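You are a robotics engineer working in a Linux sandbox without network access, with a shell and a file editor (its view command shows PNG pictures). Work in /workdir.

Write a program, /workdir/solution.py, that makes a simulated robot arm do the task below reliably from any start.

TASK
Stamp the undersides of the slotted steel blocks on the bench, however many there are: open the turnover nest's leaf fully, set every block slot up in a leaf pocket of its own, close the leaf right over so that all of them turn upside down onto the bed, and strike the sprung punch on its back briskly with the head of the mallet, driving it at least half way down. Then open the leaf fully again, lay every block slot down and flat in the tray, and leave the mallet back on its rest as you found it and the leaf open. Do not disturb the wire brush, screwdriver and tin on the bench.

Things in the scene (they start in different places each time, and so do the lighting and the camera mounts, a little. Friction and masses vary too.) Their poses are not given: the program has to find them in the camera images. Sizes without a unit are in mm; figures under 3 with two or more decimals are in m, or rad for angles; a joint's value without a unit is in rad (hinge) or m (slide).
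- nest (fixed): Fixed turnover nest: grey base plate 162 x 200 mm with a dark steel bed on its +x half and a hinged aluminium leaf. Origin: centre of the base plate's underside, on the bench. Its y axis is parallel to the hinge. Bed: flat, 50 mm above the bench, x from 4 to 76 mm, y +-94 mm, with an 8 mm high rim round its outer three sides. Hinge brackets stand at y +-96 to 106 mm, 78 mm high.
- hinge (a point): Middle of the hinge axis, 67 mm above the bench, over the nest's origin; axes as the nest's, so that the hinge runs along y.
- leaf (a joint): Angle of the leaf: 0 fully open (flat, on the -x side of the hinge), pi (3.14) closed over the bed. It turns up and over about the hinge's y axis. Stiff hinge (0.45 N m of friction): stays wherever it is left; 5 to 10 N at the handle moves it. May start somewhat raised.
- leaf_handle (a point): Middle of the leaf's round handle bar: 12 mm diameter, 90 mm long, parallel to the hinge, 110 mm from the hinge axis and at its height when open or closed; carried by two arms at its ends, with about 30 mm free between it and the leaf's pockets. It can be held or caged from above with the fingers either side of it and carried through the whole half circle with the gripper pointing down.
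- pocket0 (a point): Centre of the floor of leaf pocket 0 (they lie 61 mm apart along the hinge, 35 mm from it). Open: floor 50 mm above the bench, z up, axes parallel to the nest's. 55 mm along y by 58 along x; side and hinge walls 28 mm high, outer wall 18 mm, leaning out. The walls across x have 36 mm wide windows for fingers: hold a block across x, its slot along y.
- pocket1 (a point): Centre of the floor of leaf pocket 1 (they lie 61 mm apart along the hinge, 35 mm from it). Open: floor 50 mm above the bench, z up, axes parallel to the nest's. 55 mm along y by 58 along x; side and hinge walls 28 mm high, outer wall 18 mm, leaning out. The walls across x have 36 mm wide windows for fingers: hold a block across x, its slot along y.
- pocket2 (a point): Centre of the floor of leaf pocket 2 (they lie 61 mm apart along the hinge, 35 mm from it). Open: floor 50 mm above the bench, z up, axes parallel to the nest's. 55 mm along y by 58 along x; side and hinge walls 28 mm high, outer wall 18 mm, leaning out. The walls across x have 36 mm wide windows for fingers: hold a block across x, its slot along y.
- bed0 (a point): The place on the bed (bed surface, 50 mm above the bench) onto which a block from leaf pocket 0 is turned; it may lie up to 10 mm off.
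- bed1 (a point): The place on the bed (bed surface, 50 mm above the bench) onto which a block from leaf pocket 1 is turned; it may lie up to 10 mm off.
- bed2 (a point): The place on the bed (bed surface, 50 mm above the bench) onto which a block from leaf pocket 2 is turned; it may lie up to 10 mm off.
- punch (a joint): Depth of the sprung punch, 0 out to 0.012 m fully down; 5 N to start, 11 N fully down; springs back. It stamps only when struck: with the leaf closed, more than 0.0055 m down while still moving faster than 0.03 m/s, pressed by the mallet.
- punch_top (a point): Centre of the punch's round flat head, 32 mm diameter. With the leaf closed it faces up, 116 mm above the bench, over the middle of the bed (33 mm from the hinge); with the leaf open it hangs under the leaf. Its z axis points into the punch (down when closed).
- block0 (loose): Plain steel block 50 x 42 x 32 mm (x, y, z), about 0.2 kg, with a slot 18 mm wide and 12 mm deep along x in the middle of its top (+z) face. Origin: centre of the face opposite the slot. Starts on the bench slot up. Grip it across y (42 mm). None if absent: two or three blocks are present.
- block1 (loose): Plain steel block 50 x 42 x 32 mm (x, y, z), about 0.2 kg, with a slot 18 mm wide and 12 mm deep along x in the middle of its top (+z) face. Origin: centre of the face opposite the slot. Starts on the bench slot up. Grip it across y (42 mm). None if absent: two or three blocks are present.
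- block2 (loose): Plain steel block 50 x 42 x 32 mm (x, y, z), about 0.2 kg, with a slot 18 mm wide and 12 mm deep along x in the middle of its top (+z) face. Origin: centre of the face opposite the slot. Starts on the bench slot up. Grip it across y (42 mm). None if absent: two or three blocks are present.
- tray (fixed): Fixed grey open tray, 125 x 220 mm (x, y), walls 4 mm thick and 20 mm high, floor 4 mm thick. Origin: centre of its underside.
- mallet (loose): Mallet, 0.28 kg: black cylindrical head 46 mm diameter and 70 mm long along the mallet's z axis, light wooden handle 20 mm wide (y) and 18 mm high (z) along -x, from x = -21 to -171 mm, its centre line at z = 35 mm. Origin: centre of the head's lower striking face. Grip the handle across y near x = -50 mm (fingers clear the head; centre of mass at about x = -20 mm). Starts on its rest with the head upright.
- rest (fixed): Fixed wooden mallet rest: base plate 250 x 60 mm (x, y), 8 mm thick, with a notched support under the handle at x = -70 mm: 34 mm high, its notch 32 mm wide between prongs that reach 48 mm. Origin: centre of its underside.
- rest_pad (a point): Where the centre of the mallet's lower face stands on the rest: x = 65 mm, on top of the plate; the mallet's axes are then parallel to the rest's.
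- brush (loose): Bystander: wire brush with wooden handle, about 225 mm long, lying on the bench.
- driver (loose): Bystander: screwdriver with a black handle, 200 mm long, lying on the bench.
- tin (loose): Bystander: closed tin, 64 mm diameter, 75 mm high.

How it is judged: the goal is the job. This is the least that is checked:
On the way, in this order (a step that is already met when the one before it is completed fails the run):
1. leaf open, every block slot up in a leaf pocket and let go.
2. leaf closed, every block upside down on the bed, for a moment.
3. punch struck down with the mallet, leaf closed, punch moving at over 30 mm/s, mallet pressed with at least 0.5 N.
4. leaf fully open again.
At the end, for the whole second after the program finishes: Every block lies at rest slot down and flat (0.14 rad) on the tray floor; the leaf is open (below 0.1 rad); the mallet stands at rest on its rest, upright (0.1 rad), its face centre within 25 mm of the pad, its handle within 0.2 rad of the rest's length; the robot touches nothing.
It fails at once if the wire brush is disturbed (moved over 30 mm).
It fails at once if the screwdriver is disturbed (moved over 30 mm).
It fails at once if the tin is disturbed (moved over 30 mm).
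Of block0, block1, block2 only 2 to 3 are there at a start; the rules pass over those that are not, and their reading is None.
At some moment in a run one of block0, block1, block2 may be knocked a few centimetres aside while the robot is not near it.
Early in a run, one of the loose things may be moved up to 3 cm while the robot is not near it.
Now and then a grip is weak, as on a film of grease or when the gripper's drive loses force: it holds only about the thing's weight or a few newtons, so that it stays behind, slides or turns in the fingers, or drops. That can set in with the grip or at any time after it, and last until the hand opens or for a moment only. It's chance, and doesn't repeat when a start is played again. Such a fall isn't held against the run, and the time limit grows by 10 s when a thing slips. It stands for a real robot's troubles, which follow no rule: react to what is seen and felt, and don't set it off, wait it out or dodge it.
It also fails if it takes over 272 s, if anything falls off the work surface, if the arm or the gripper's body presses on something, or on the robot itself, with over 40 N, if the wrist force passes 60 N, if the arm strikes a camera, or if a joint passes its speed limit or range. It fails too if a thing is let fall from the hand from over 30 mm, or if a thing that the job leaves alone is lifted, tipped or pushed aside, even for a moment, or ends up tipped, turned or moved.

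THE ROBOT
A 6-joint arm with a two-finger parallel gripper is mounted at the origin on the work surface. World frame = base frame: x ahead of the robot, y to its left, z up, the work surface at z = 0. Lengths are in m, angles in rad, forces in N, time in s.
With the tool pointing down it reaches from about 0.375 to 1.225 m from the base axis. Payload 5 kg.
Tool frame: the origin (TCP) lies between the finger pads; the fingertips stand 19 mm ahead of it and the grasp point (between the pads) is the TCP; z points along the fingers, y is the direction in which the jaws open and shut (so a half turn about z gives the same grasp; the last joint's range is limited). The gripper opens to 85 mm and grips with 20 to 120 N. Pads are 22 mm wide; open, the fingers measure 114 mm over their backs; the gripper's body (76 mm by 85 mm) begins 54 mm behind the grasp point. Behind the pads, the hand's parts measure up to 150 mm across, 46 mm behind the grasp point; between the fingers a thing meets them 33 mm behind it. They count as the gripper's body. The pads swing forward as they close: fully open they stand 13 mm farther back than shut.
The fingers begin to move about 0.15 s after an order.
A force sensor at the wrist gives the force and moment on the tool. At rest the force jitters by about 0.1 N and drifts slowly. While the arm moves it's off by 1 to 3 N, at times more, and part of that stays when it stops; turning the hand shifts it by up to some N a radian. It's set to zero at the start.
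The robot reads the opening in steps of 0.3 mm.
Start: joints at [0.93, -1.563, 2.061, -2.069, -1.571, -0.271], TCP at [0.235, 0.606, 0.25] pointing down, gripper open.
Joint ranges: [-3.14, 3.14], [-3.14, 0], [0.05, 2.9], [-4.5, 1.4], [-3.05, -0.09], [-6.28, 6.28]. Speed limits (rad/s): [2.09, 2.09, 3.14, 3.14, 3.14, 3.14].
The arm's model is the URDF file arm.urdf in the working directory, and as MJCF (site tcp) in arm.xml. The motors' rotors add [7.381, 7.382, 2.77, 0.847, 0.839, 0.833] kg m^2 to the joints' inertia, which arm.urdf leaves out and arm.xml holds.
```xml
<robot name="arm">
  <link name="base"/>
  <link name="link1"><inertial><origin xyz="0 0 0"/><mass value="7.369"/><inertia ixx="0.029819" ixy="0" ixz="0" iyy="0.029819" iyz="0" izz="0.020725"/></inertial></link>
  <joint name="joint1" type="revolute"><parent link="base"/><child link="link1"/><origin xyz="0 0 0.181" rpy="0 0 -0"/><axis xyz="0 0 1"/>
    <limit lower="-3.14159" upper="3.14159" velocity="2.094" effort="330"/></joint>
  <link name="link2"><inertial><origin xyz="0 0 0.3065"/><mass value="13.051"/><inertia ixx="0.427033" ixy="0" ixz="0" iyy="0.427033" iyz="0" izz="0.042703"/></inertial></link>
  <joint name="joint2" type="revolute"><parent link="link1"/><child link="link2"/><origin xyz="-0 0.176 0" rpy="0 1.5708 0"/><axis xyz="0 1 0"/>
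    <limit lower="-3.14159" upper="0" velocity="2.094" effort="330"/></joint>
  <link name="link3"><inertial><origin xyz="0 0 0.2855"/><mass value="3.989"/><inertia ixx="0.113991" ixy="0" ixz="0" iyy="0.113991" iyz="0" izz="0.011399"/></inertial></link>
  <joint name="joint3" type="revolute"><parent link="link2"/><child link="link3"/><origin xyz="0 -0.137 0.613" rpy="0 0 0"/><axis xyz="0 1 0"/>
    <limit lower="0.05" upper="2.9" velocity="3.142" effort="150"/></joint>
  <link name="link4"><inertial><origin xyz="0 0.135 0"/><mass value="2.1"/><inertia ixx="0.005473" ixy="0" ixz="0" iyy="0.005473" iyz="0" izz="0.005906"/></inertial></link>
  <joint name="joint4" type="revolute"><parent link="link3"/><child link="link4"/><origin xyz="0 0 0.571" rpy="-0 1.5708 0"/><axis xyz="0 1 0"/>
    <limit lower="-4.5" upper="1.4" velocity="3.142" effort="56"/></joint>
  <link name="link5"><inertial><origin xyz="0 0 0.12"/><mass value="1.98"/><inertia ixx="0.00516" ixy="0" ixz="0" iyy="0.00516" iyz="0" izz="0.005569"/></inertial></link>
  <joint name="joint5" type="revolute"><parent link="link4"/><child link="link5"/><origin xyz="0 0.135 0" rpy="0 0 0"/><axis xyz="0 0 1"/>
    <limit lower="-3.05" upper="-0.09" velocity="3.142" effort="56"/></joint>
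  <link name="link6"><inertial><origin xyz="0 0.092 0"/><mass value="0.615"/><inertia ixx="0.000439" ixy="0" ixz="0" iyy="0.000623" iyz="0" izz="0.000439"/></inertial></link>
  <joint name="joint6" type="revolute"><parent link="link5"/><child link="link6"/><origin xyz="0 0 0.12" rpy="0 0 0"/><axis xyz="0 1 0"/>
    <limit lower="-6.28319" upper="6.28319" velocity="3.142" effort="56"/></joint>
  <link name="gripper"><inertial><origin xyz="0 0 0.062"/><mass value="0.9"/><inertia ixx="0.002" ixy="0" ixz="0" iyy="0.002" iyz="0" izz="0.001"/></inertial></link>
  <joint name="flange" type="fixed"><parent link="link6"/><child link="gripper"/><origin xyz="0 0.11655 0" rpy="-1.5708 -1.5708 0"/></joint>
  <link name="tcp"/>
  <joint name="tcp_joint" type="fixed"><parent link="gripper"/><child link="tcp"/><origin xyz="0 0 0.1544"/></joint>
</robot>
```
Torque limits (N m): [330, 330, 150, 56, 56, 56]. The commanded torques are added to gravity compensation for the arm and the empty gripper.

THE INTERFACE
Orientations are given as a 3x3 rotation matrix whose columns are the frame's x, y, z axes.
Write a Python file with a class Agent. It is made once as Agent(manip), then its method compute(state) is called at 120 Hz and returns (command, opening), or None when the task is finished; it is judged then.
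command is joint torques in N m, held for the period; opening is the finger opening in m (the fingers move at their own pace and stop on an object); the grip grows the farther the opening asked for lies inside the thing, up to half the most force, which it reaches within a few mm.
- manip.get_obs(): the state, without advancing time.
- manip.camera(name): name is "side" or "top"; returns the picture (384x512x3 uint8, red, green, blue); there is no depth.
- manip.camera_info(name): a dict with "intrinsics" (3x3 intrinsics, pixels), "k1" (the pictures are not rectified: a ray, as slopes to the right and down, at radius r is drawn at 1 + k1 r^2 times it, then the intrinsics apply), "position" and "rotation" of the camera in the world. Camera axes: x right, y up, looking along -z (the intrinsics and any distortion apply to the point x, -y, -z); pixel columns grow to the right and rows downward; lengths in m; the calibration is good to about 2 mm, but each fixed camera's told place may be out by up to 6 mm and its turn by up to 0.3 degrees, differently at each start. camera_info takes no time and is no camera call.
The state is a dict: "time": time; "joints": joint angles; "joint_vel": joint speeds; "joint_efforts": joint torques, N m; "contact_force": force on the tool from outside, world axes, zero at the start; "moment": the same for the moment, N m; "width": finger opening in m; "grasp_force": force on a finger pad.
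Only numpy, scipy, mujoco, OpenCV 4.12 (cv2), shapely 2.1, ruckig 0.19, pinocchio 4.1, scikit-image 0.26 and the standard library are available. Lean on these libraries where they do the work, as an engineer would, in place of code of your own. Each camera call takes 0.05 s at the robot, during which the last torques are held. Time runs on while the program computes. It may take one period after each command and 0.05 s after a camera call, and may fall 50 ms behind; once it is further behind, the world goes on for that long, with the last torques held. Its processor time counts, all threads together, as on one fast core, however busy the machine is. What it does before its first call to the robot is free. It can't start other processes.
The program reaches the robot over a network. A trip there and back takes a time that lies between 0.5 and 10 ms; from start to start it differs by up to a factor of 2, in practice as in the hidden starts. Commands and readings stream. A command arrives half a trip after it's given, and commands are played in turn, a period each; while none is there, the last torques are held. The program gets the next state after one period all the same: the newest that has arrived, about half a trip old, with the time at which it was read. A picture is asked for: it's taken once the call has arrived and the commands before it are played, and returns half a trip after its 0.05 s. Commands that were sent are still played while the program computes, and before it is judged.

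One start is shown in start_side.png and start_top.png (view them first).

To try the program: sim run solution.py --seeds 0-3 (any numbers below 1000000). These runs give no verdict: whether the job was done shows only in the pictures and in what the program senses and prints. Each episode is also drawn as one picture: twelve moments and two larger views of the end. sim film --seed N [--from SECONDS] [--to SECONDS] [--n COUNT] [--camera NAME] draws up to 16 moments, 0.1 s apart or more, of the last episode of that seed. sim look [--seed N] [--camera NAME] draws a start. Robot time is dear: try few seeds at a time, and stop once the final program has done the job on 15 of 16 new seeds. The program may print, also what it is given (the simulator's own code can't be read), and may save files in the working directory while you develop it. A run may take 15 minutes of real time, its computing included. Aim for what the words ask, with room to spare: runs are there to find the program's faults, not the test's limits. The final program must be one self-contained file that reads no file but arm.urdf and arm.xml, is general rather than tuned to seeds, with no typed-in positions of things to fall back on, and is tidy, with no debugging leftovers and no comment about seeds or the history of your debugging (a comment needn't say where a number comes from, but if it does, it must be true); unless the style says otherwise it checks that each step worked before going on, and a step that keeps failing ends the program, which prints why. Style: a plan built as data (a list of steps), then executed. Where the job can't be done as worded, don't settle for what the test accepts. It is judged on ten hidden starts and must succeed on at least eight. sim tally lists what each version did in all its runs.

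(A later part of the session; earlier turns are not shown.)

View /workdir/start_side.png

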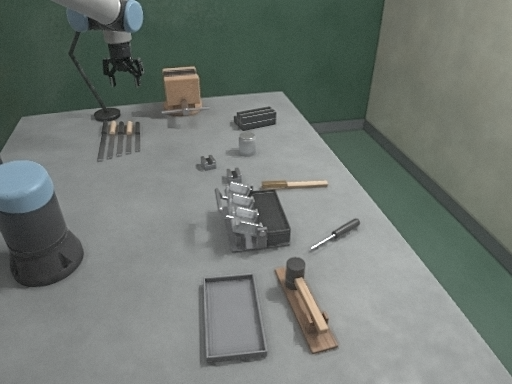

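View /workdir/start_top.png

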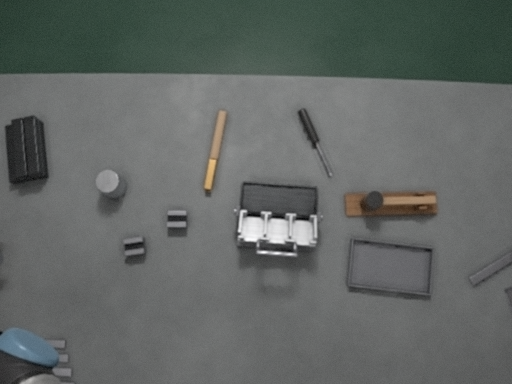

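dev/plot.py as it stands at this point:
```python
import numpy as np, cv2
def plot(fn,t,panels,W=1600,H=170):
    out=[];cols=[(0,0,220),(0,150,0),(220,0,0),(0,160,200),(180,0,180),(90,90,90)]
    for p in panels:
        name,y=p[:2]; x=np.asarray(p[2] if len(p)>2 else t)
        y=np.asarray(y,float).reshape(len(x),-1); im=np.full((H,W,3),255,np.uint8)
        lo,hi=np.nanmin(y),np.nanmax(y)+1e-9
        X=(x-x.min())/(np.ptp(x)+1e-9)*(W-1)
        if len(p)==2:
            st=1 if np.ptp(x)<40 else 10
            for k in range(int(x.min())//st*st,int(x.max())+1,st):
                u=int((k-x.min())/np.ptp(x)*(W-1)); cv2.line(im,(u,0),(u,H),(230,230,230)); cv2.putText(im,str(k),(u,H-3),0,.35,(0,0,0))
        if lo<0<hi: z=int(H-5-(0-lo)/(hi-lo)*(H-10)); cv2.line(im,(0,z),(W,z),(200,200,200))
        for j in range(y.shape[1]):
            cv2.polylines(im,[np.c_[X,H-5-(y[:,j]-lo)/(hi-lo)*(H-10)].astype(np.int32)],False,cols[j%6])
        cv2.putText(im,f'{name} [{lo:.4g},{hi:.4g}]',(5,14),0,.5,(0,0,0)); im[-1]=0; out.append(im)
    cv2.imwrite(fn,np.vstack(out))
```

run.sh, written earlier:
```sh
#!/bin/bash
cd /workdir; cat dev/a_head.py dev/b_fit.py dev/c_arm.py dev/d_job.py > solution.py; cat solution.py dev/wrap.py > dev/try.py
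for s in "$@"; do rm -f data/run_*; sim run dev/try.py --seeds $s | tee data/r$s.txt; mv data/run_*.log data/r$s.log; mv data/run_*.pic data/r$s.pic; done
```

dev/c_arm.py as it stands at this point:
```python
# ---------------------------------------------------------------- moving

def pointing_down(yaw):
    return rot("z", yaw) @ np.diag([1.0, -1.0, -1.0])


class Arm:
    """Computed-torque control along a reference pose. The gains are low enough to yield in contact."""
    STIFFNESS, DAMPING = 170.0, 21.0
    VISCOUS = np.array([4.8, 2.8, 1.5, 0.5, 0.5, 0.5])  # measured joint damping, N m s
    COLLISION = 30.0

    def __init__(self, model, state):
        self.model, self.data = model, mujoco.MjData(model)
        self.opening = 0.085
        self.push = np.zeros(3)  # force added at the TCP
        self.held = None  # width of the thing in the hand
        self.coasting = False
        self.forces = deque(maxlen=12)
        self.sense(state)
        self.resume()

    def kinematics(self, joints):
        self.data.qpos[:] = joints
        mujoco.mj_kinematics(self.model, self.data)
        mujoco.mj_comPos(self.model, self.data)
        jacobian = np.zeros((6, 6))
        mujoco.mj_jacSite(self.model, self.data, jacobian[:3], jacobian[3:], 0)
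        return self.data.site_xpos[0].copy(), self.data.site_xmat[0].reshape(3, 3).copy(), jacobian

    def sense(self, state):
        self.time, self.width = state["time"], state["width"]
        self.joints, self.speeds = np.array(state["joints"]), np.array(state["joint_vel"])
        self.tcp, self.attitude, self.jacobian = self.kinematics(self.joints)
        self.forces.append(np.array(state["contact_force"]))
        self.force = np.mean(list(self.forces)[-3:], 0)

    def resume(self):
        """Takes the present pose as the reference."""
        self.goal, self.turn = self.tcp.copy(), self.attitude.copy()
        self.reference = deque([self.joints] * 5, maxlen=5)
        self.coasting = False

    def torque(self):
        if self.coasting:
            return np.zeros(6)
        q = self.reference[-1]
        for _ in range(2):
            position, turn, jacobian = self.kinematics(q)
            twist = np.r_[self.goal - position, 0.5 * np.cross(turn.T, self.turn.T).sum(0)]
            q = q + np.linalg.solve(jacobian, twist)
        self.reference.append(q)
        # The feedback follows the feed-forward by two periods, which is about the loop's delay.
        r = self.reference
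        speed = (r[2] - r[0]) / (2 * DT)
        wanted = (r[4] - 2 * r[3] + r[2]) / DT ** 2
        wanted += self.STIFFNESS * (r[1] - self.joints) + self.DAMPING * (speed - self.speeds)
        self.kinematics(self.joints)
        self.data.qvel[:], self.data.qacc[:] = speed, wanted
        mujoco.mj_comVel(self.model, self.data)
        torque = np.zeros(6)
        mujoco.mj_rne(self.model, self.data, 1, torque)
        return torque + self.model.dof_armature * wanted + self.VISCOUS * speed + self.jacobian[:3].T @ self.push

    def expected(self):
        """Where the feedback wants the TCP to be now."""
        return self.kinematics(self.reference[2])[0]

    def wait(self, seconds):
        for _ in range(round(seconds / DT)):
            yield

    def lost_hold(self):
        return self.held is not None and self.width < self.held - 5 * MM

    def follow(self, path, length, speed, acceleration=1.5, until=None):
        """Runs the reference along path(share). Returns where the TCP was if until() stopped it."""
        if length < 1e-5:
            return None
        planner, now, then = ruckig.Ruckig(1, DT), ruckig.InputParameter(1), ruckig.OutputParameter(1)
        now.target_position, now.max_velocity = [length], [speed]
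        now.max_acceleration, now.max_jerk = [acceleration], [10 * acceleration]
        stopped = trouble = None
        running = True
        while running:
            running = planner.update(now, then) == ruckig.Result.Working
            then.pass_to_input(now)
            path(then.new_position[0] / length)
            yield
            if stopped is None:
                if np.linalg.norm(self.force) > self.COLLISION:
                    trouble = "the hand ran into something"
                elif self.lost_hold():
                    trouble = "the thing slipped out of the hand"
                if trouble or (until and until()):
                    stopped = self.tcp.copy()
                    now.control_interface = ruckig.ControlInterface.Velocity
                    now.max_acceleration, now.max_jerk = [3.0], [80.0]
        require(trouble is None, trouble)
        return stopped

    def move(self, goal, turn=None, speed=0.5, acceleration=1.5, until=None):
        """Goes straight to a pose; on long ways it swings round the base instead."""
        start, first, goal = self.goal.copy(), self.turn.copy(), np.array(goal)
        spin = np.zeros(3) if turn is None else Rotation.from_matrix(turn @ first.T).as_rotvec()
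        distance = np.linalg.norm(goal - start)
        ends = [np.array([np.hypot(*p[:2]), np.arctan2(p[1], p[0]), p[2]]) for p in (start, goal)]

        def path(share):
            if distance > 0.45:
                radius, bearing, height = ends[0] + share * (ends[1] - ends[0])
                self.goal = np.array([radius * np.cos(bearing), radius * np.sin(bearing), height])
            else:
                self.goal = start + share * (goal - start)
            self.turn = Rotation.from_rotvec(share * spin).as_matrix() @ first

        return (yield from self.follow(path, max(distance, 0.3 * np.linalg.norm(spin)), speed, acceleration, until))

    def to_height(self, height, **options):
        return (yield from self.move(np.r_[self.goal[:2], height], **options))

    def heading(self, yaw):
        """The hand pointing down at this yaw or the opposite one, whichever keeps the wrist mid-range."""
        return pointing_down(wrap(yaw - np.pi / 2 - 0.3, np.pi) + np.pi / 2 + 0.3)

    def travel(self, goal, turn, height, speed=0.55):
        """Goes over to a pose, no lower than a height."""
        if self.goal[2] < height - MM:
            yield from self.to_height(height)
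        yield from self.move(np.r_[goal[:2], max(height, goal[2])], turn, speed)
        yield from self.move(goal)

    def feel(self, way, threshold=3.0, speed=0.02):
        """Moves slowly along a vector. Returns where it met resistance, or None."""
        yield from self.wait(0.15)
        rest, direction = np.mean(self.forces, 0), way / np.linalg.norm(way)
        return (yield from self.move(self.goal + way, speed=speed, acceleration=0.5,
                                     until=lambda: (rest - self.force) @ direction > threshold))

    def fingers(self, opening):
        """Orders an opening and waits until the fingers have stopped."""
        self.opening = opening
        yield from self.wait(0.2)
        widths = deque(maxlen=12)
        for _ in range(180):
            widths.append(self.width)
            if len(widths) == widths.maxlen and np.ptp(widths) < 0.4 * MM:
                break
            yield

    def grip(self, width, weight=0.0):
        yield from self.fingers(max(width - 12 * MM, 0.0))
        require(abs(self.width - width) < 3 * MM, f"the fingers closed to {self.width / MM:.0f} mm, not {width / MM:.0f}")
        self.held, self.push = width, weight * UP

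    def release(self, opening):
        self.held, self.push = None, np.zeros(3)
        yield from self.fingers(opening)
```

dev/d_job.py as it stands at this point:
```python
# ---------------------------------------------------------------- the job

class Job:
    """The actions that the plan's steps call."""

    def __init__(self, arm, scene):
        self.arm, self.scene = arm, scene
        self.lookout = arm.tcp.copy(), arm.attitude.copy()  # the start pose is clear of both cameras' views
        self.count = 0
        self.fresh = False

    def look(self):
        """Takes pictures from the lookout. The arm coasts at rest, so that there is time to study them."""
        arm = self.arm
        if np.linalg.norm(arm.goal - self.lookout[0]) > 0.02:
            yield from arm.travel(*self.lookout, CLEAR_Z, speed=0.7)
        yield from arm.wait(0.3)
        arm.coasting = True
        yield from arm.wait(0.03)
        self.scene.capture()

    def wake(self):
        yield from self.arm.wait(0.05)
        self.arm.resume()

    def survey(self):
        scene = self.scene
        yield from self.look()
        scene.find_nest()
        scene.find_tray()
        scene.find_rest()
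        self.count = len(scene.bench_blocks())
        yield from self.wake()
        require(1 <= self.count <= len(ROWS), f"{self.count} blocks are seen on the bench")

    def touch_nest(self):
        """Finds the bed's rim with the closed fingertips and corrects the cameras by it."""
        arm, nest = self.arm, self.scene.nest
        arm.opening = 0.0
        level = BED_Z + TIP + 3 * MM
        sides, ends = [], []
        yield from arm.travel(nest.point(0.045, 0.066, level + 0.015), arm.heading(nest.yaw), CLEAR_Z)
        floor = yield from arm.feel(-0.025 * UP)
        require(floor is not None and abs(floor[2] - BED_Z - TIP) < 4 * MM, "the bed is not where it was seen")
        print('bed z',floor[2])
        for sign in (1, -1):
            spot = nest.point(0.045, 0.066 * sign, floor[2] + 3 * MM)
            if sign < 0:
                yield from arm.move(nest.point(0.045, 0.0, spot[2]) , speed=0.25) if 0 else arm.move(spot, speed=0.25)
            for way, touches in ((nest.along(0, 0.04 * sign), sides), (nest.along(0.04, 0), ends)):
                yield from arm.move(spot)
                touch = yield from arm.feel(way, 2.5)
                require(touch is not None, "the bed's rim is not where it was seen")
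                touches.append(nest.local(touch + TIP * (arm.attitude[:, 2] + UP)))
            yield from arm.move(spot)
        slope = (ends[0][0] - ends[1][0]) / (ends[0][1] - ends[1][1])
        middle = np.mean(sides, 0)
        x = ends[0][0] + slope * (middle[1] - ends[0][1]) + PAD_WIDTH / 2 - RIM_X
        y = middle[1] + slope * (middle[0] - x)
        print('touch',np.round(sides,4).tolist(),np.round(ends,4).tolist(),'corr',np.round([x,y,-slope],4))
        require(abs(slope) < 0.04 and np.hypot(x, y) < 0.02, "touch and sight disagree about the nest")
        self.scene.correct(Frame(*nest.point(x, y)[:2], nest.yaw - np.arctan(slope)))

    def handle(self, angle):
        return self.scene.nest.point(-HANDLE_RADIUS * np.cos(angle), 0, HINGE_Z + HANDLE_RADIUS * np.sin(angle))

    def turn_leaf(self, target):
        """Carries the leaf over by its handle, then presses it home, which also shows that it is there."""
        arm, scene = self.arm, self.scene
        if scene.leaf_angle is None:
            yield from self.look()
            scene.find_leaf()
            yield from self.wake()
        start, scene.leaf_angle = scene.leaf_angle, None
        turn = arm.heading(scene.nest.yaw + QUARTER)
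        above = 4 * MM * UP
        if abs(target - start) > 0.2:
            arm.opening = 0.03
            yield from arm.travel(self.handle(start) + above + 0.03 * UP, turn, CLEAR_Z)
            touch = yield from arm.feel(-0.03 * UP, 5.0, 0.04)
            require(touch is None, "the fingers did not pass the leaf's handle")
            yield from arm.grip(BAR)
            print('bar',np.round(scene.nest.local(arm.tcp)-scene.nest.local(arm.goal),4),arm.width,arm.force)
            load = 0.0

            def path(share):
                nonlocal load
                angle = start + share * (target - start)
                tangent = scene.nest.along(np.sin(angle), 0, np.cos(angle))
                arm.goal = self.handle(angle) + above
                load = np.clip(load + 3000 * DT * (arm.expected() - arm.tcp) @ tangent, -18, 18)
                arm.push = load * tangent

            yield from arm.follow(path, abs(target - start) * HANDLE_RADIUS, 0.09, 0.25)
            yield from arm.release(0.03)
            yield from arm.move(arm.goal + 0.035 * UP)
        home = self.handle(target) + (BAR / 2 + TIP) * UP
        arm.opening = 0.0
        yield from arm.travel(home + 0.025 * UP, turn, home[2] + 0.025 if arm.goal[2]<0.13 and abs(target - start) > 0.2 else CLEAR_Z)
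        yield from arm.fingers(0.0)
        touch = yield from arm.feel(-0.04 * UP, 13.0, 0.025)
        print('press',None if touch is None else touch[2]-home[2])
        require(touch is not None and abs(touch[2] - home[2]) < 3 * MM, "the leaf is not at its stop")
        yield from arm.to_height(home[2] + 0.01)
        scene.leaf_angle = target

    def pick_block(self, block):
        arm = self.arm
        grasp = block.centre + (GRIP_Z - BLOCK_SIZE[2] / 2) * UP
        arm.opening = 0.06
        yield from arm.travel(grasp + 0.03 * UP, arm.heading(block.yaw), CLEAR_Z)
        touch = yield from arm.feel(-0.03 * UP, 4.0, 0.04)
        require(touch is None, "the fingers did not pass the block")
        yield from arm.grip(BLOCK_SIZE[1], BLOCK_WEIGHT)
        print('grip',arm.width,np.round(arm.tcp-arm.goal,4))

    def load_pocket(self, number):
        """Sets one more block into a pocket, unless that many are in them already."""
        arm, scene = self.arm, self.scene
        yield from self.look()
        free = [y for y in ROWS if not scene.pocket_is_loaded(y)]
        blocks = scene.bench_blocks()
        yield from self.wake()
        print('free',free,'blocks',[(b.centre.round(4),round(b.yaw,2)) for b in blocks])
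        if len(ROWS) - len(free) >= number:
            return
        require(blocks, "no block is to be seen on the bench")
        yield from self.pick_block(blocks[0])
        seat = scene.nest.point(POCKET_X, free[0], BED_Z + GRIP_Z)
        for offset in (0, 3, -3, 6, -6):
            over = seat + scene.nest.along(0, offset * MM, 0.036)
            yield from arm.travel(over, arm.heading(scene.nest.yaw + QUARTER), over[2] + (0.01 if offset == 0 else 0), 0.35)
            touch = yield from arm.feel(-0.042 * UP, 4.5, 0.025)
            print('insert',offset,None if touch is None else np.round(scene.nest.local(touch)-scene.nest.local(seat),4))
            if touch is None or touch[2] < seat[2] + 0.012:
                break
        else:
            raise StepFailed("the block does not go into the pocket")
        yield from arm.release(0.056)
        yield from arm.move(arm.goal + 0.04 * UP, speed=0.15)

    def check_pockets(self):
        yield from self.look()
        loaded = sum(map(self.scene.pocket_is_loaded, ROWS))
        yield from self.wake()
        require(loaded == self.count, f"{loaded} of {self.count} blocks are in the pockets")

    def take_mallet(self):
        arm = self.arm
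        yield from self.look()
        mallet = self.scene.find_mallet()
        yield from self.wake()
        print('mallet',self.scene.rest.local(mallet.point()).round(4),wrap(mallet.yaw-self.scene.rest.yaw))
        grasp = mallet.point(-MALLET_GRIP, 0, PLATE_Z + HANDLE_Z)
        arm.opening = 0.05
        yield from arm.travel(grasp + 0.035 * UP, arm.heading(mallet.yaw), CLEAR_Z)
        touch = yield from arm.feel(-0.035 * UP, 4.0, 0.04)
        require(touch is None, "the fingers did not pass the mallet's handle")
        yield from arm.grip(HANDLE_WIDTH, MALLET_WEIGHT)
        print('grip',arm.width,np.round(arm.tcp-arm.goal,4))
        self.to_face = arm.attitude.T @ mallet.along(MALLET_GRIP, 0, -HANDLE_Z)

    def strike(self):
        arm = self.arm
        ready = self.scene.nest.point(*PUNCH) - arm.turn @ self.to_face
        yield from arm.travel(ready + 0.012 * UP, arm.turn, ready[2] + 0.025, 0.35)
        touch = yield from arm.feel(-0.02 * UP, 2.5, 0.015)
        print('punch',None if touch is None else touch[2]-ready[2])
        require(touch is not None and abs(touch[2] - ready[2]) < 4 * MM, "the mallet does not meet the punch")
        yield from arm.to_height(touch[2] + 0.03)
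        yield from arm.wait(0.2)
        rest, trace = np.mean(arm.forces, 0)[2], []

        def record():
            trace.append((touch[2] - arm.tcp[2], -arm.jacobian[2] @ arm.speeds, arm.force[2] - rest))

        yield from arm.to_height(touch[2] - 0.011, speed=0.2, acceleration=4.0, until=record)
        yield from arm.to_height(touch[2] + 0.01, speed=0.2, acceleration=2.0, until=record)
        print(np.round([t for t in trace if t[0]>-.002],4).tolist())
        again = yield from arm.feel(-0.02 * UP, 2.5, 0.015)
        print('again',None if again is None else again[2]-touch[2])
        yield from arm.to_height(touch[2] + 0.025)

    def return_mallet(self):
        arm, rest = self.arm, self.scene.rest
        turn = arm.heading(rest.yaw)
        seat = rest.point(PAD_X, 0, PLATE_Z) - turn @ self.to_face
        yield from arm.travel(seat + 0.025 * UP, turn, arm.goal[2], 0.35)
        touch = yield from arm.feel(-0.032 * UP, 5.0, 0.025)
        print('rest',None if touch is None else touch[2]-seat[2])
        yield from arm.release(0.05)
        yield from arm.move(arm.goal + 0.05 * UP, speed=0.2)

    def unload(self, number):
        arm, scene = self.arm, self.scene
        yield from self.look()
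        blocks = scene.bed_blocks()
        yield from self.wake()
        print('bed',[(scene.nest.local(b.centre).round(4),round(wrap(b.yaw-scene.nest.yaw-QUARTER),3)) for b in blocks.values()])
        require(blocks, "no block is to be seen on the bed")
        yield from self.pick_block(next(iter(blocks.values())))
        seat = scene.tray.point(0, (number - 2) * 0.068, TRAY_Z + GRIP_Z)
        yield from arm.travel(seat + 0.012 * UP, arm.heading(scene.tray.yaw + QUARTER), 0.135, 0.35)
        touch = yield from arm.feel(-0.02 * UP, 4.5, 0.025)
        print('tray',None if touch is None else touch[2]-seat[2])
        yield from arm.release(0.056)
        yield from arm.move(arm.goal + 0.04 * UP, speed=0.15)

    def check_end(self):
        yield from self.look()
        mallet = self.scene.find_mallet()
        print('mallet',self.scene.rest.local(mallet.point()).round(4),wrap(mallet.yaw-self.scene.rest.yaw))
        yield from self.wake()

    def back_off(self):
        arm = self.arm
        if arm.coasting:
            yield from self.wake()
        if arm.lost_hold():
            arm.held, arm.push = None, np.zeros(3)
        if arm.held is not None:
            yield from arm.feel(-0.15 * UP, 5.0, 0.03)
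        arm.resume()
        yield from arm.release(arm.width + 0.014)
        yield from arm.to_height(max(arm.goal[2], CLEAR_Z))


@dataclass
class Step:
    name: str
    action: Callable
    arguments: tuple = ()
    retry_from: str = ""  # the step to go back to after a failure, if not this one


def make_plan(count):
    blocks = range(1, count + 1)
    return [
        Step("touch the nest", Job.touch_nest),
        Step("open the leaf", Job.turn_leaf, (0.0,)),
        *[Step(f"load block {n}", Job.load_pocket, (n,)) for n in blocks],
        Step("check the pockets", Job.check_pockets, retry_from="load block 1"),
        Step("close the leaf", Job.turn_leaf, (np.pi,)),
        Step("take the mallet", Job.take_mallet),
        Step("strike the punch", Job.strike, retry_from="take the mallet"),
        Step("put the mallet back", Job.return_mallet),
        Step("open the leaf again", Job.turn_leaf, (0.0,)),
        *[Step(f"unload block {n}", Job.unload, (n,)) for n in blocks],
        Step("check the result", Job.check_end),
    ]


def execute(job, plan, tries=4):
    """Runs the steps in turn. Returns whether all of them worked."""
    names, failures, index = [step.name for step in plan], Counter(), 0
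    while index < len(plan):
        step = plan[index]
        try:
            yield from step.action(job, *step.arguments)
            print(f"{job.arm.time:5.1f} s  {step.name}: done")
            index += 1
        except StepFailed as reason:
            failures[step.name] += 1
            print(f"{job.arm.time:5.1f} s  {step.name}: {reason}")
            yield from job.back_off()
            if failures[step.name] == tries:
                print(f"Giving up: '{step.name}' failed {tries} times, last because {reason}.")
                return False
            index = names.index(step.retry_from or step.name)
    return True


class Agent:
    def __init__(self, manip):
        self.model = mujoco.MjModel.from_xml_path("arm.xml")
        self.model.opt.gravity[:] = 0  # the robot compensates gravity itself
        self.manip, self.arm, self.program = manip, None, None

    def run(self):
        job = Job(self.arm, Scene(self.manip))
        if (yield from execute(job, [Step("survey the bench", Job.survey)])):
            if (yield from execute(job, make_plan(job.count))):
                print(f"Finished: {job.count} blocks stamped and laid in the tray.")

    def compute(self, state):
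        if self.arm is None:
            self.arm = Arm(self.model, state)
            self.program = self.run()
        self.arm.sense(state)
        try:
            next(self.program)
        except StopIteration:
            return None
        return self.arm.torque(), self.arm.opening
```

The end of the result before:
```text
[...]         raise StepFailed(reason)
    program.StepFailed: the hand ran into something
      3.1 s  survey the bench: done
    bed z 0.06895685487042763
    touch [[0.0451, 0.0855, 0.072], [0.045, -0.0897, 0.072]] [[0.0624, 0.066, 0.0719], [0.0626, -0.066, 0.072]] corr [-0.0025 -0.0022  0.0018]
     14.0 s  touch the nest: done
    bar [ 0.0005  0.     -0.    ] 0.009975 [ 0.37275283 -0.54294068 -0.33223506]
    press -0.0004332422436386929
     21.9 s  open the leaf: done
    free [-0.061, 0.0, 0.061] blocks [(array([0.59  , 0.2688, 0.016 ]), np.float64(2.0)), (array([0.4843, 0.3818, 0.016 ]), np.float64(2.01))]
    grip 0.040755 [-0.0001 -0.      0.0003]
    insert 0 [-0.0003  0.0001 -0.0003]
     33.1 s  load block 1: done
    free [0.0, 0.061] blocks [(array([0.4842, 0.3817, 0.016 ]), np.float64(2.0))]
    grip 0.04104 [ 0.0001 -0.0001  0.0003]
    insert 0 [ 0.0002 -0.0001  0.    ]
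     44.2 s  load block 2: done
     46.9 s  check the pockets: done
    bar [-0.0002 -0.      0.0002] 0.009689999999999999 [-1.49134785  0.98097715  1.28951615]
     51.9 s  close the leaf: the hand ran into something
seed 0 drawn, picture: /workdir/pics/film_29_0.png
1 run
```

```bash
cd /workdir; cat > dev/pl.py <<'E'
import sys,numpy as np
from plot import plot
L=np.fromfile(f'data/r{sys.argv[1]}.log').reshape(-1,25); k=(L[:,0]>=float(sys.argv[2]))&(L[:,0]<=float(sys.argv[3])); L=L[k]
plot('pics/p.png',L[:,0],[('tcp-tcp0',L[:,1:4]-L[0,1:4]),('z',L[:,3]),('goal-tcp',L[:,4:7]-L[:,1:4]),('F',L[:,7:10]),('M',L[:,10:13]),('w',L[:,[13,15]]),('gf',L[:,14]),('push',L[:,16:19])],H=140)
E
python dev/pl.py 0 14 53; sim film --seed 0 --from 48 --to 52 --n 8
```

View /workdir/pics/p.png

View /workdir/pics/film_29_0.png

```text
picture: /workdir/pics/part_0_0.png
```

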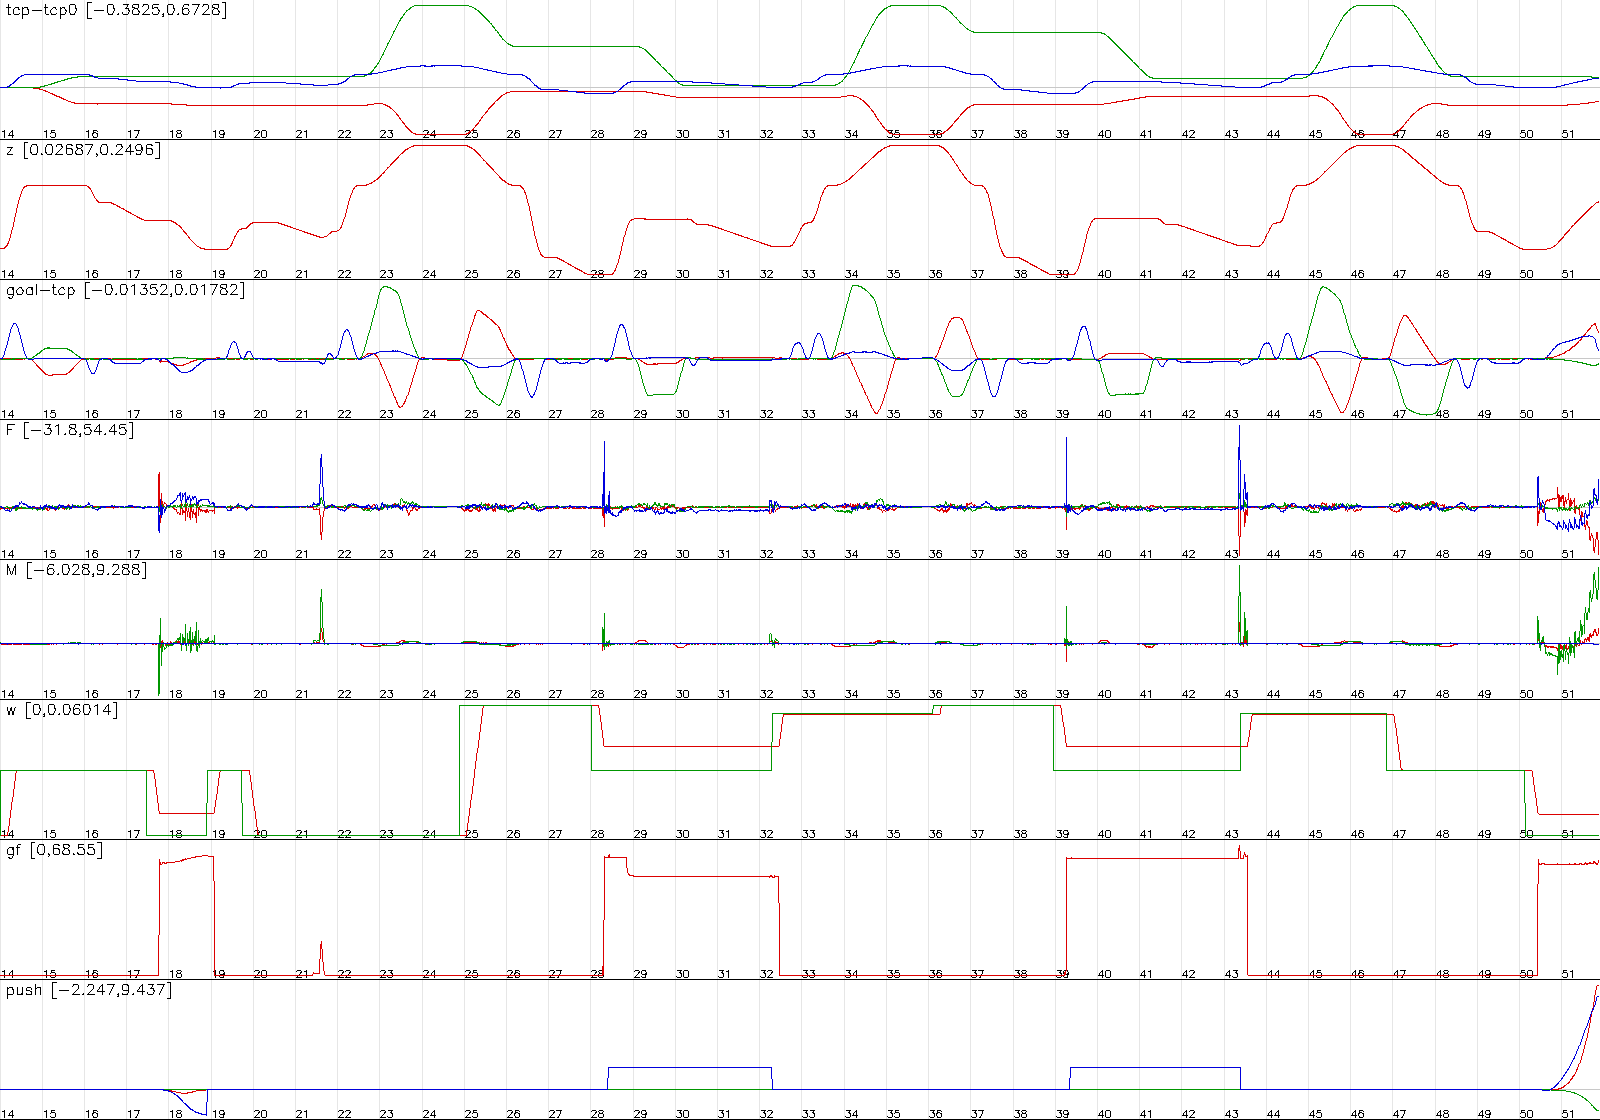

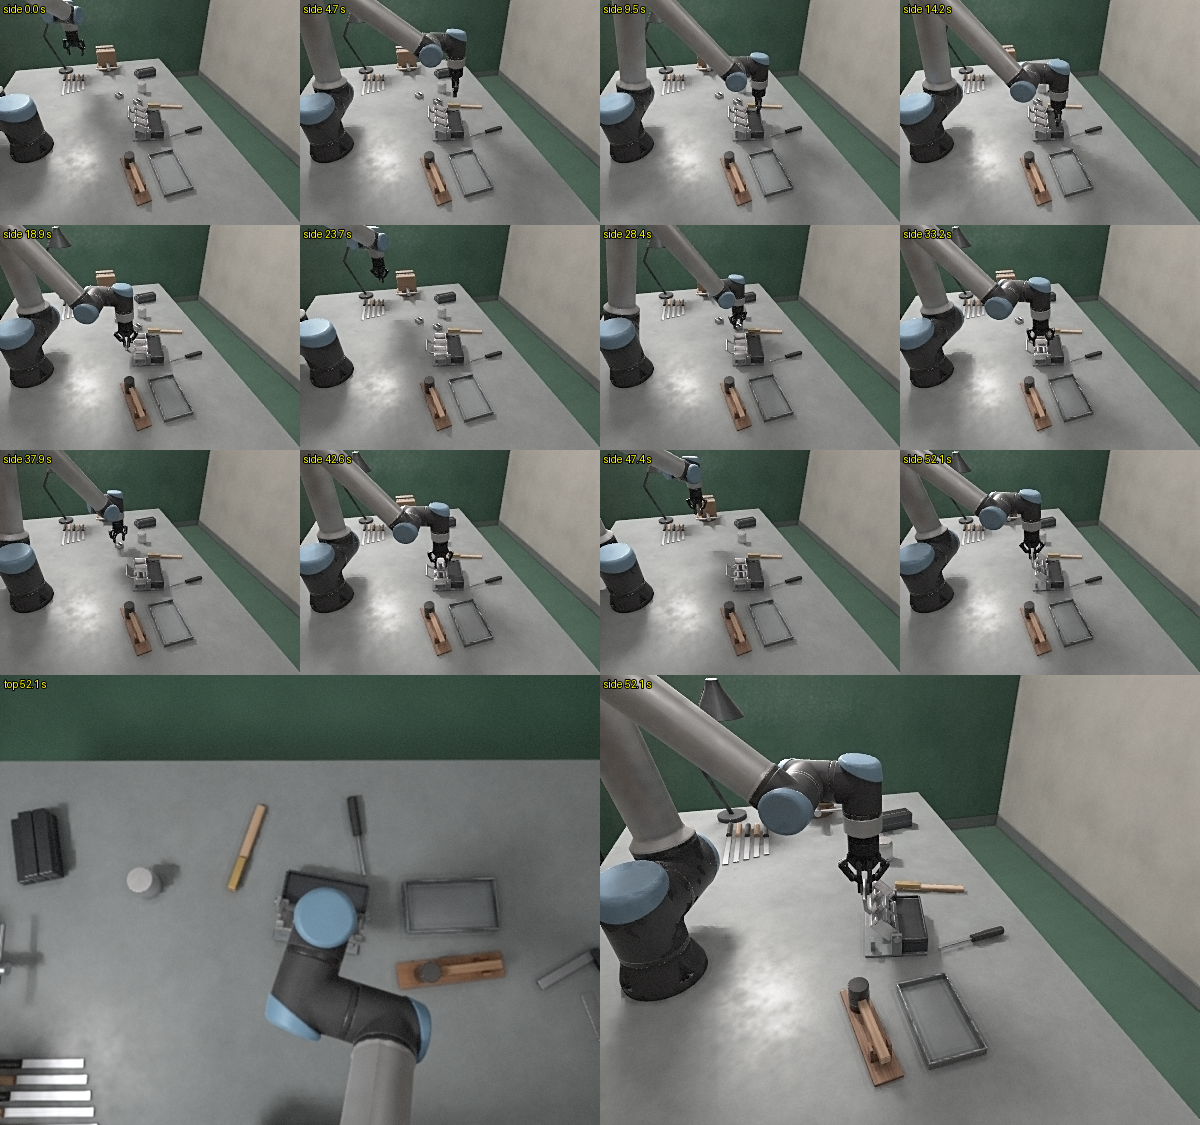

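```bash
cd /workdir; python - <<'E'
import numpy as np
L=np.fromfile('data/r0.log').reshape(-1,25); F=np.linalg.norm(np.stack([np.convolve(L[:,7+i],np.ones(5)/5,'same') for i in range(3)],1),axis=1)
for a in range(4,52):
    k=(L[:,0]>=a)&(L[:,0]<a+1)
    if k.any() and F[k].max()>8: print(a,F[k].max().round(1),end='; ')
s=open('dev/c_arm.py').read()
a=s.index("    def expected");b=s.index("    def wait(")
s=s[:a]+s[b:]
a=s.index("    def grip(");b=s.index("    def release")
s=s[:a]+'''    def land(self, height, threshold=3.5):
        """Goes down to a surface expected at this TCP height. Returns how much higher it was met, or None."""
        touch = yield from self.feel((height + 3 * MM - self.goal[2]) * UP, threshold, 0.025)
        if touch is None:
            touch = yield from self.feel(-9 * MM * UP, threshold, 0.01)
        return None if touch is None else touch[2] - height

    def grip(self, width, weight=0.0, squeeze=8 * MM):
        for opening in np.arange(self.opening, width - squeeze, -0.03 * DT):
            self.opening = opening
            yield
        yield from self.fingers(width - squeeze)
        require(abs(self.width - width) < 3 * MM, f"the fingers closed to {self.width / MM:.0f} mm, not {width / MM:.0f}")
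        self.held, self.push = width, weight * UP

'''+s[b:]
s=s.replace("if np.linalg.norm(self.force) > self.COLLISION:","if np.linalg.norm(self.force) > limit:").replace("        running = True\n","        running, limit = True, max(self.COLLISION, np.linalg.norm(self.force) + 8)\n")
open('dev/c_arm.py','w').write(s)
s=open('dev/d_job.py').read()
s=s.replace("yield from arm.grip(BAR)","yield from arm.grip(BAR, squeeze=1.2 * MM)")
a=s.index("            load = 0.0");b=s.index("            yield from arm.follow(path")
s=s[:a]+'''
            def path(share):
                # The bar turns between the pads: it is held lightly near the stops and only caged in between.
                angle = start + share * (target - start)
                arm.goal = self.handle(angle) + above
                arm.opening = BAR + (1.0 if np.sin(angle) > 0.7 else -1.2) * MM

'''+s[b:]
s=s.replace("0.09, 0.25)","0.08, 0.25)").replace("5.0, 0.04)","5.0, 0.025)").replace("4.0, 0.04)","4.0, 0.025)")
s=s.replace("touch = yield from arm.feel(-0.04 * UP, 13.0, 0.025)","touch = yield from arm.land(home[2], 12.0)").replace("print('press',None if touch is None else touch[2]-home[2])","print('press',touch)").replace("abs(touch[2] - home[2]) < 3 * MM","abs(touch) < 3 * MM")
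s=s.replace("touch = yield from arm.feel(-0.042 * UP, 4.5, 0.025)","touch = yield from arm.land(seat[2])").replace("None if touch is None else np.round(scene.nest.local(touch)-scene.nest.local(seat),4))","touch)").replace("touch[2] < seat[2] + 0.012","touch < 0.012")
s=s.replace("touch = yield from arm.feel(-0.032 * UP, 5.0, 0.025)","touch = yield from arm.land(seat[2], 4.5)").replace("touch = yield from arm.feel(-0.02 * UP, 4.5, 0.025)","touch = yield from arm.land(seat[2])").replace("None if touch is None else touch[2]-seat[2])","touch)")
s=s.replace("        if arm.held is not None:\n            yield from arm.feel(-0.15 * UP, 5.0, 0.03)","        if arm.push.any():\n            yield from arm.feel(-0.15 * UP, 5.0, 0.025)")
open('dev/d_job.py','w').write(s)
E
dev/run.sh 0; python dev/pl.py 0 50 100
```

View /workdir/pics/p.png

```text
6 28.2; 9 8.3; 13 8.2; 17 12.9; 18 10.3; 21 36.6; 28 12.5; 39 11.3; 43 45.5; 50 16.3; 51 30.4; seed 0: ran (83.61 s, 4.72 s of it while the program computed)
  peaks (forces smoothed over 0.04 s; joint_speed as a share of its limit): {'wrist_N': 30.45, 'joint_speed': 0.73}
  printed:
      3.1 s  survey the bench: done
    bed z 0.06898984622134618
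    touch [[0.045, 0.0855, 0.072], [0.045, -0.0897, 0.072]] [[0.0624, 0.066, 0.0719], [0.0626, -0.066, 0.072]] corr [-0.0025 -0.0022  0.0015]
     14.0 s  touch the nest: done
    bar [ 0.0008 -0.      0.0003] 0.011115 [ 1.06828674  0.02221336 -0.68099052]
    press -0.00026738873851406275
     23.3 s  open the leaf: done
    free [-0.061, 0.0, 0.061] blocks [(array([0.5901, 0.2686, 0.016 ]), np.float64(2.0)), (array([0.4843, 0.3817, 0.016 ]), np.float64(2.0))]
    grip 0.04104 [-0.0009 -0.0005 -0.    ]
    insert 0 -0.00012659678522894402
     36.1 s  load block 1: done
    free [0.0, 0.061] blocks [(array([0.4841, 0.3818, 0.016 ]), np.float64(2.01))]
    grip 0.04104 [-0.0006 -0.0003 -0.    ]
    insert 0 0.00288372704520945
     48.6 s  load block 2: done
     51.2 s  check the pockets: done
    bar [-0.0001 -0.      0.    ] 0.011115 [-1.54995834  0.81472064  1.31419272]
     57.4 s  close the leaf: the hand ran into something
    bar [-0.0016  0.     -0.0005] 0.011115 [-2.93583005  1.00789389  3.27271783]
     68.0 s  close the leaf: the hand ran into something
    press 0.025006706343938895
     74.7 s  close the leaf: the leaf is not at its stop
    press 0.024978987921853157
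     81.4 s  close the leaf: the leaf is not at its stop
    Giving up: 'close the leaf' failed 4 times, last because the leaf is not at its stop.
seed 0 drawn, picture: /workdir/pics/film_30_0.png
1 run
```

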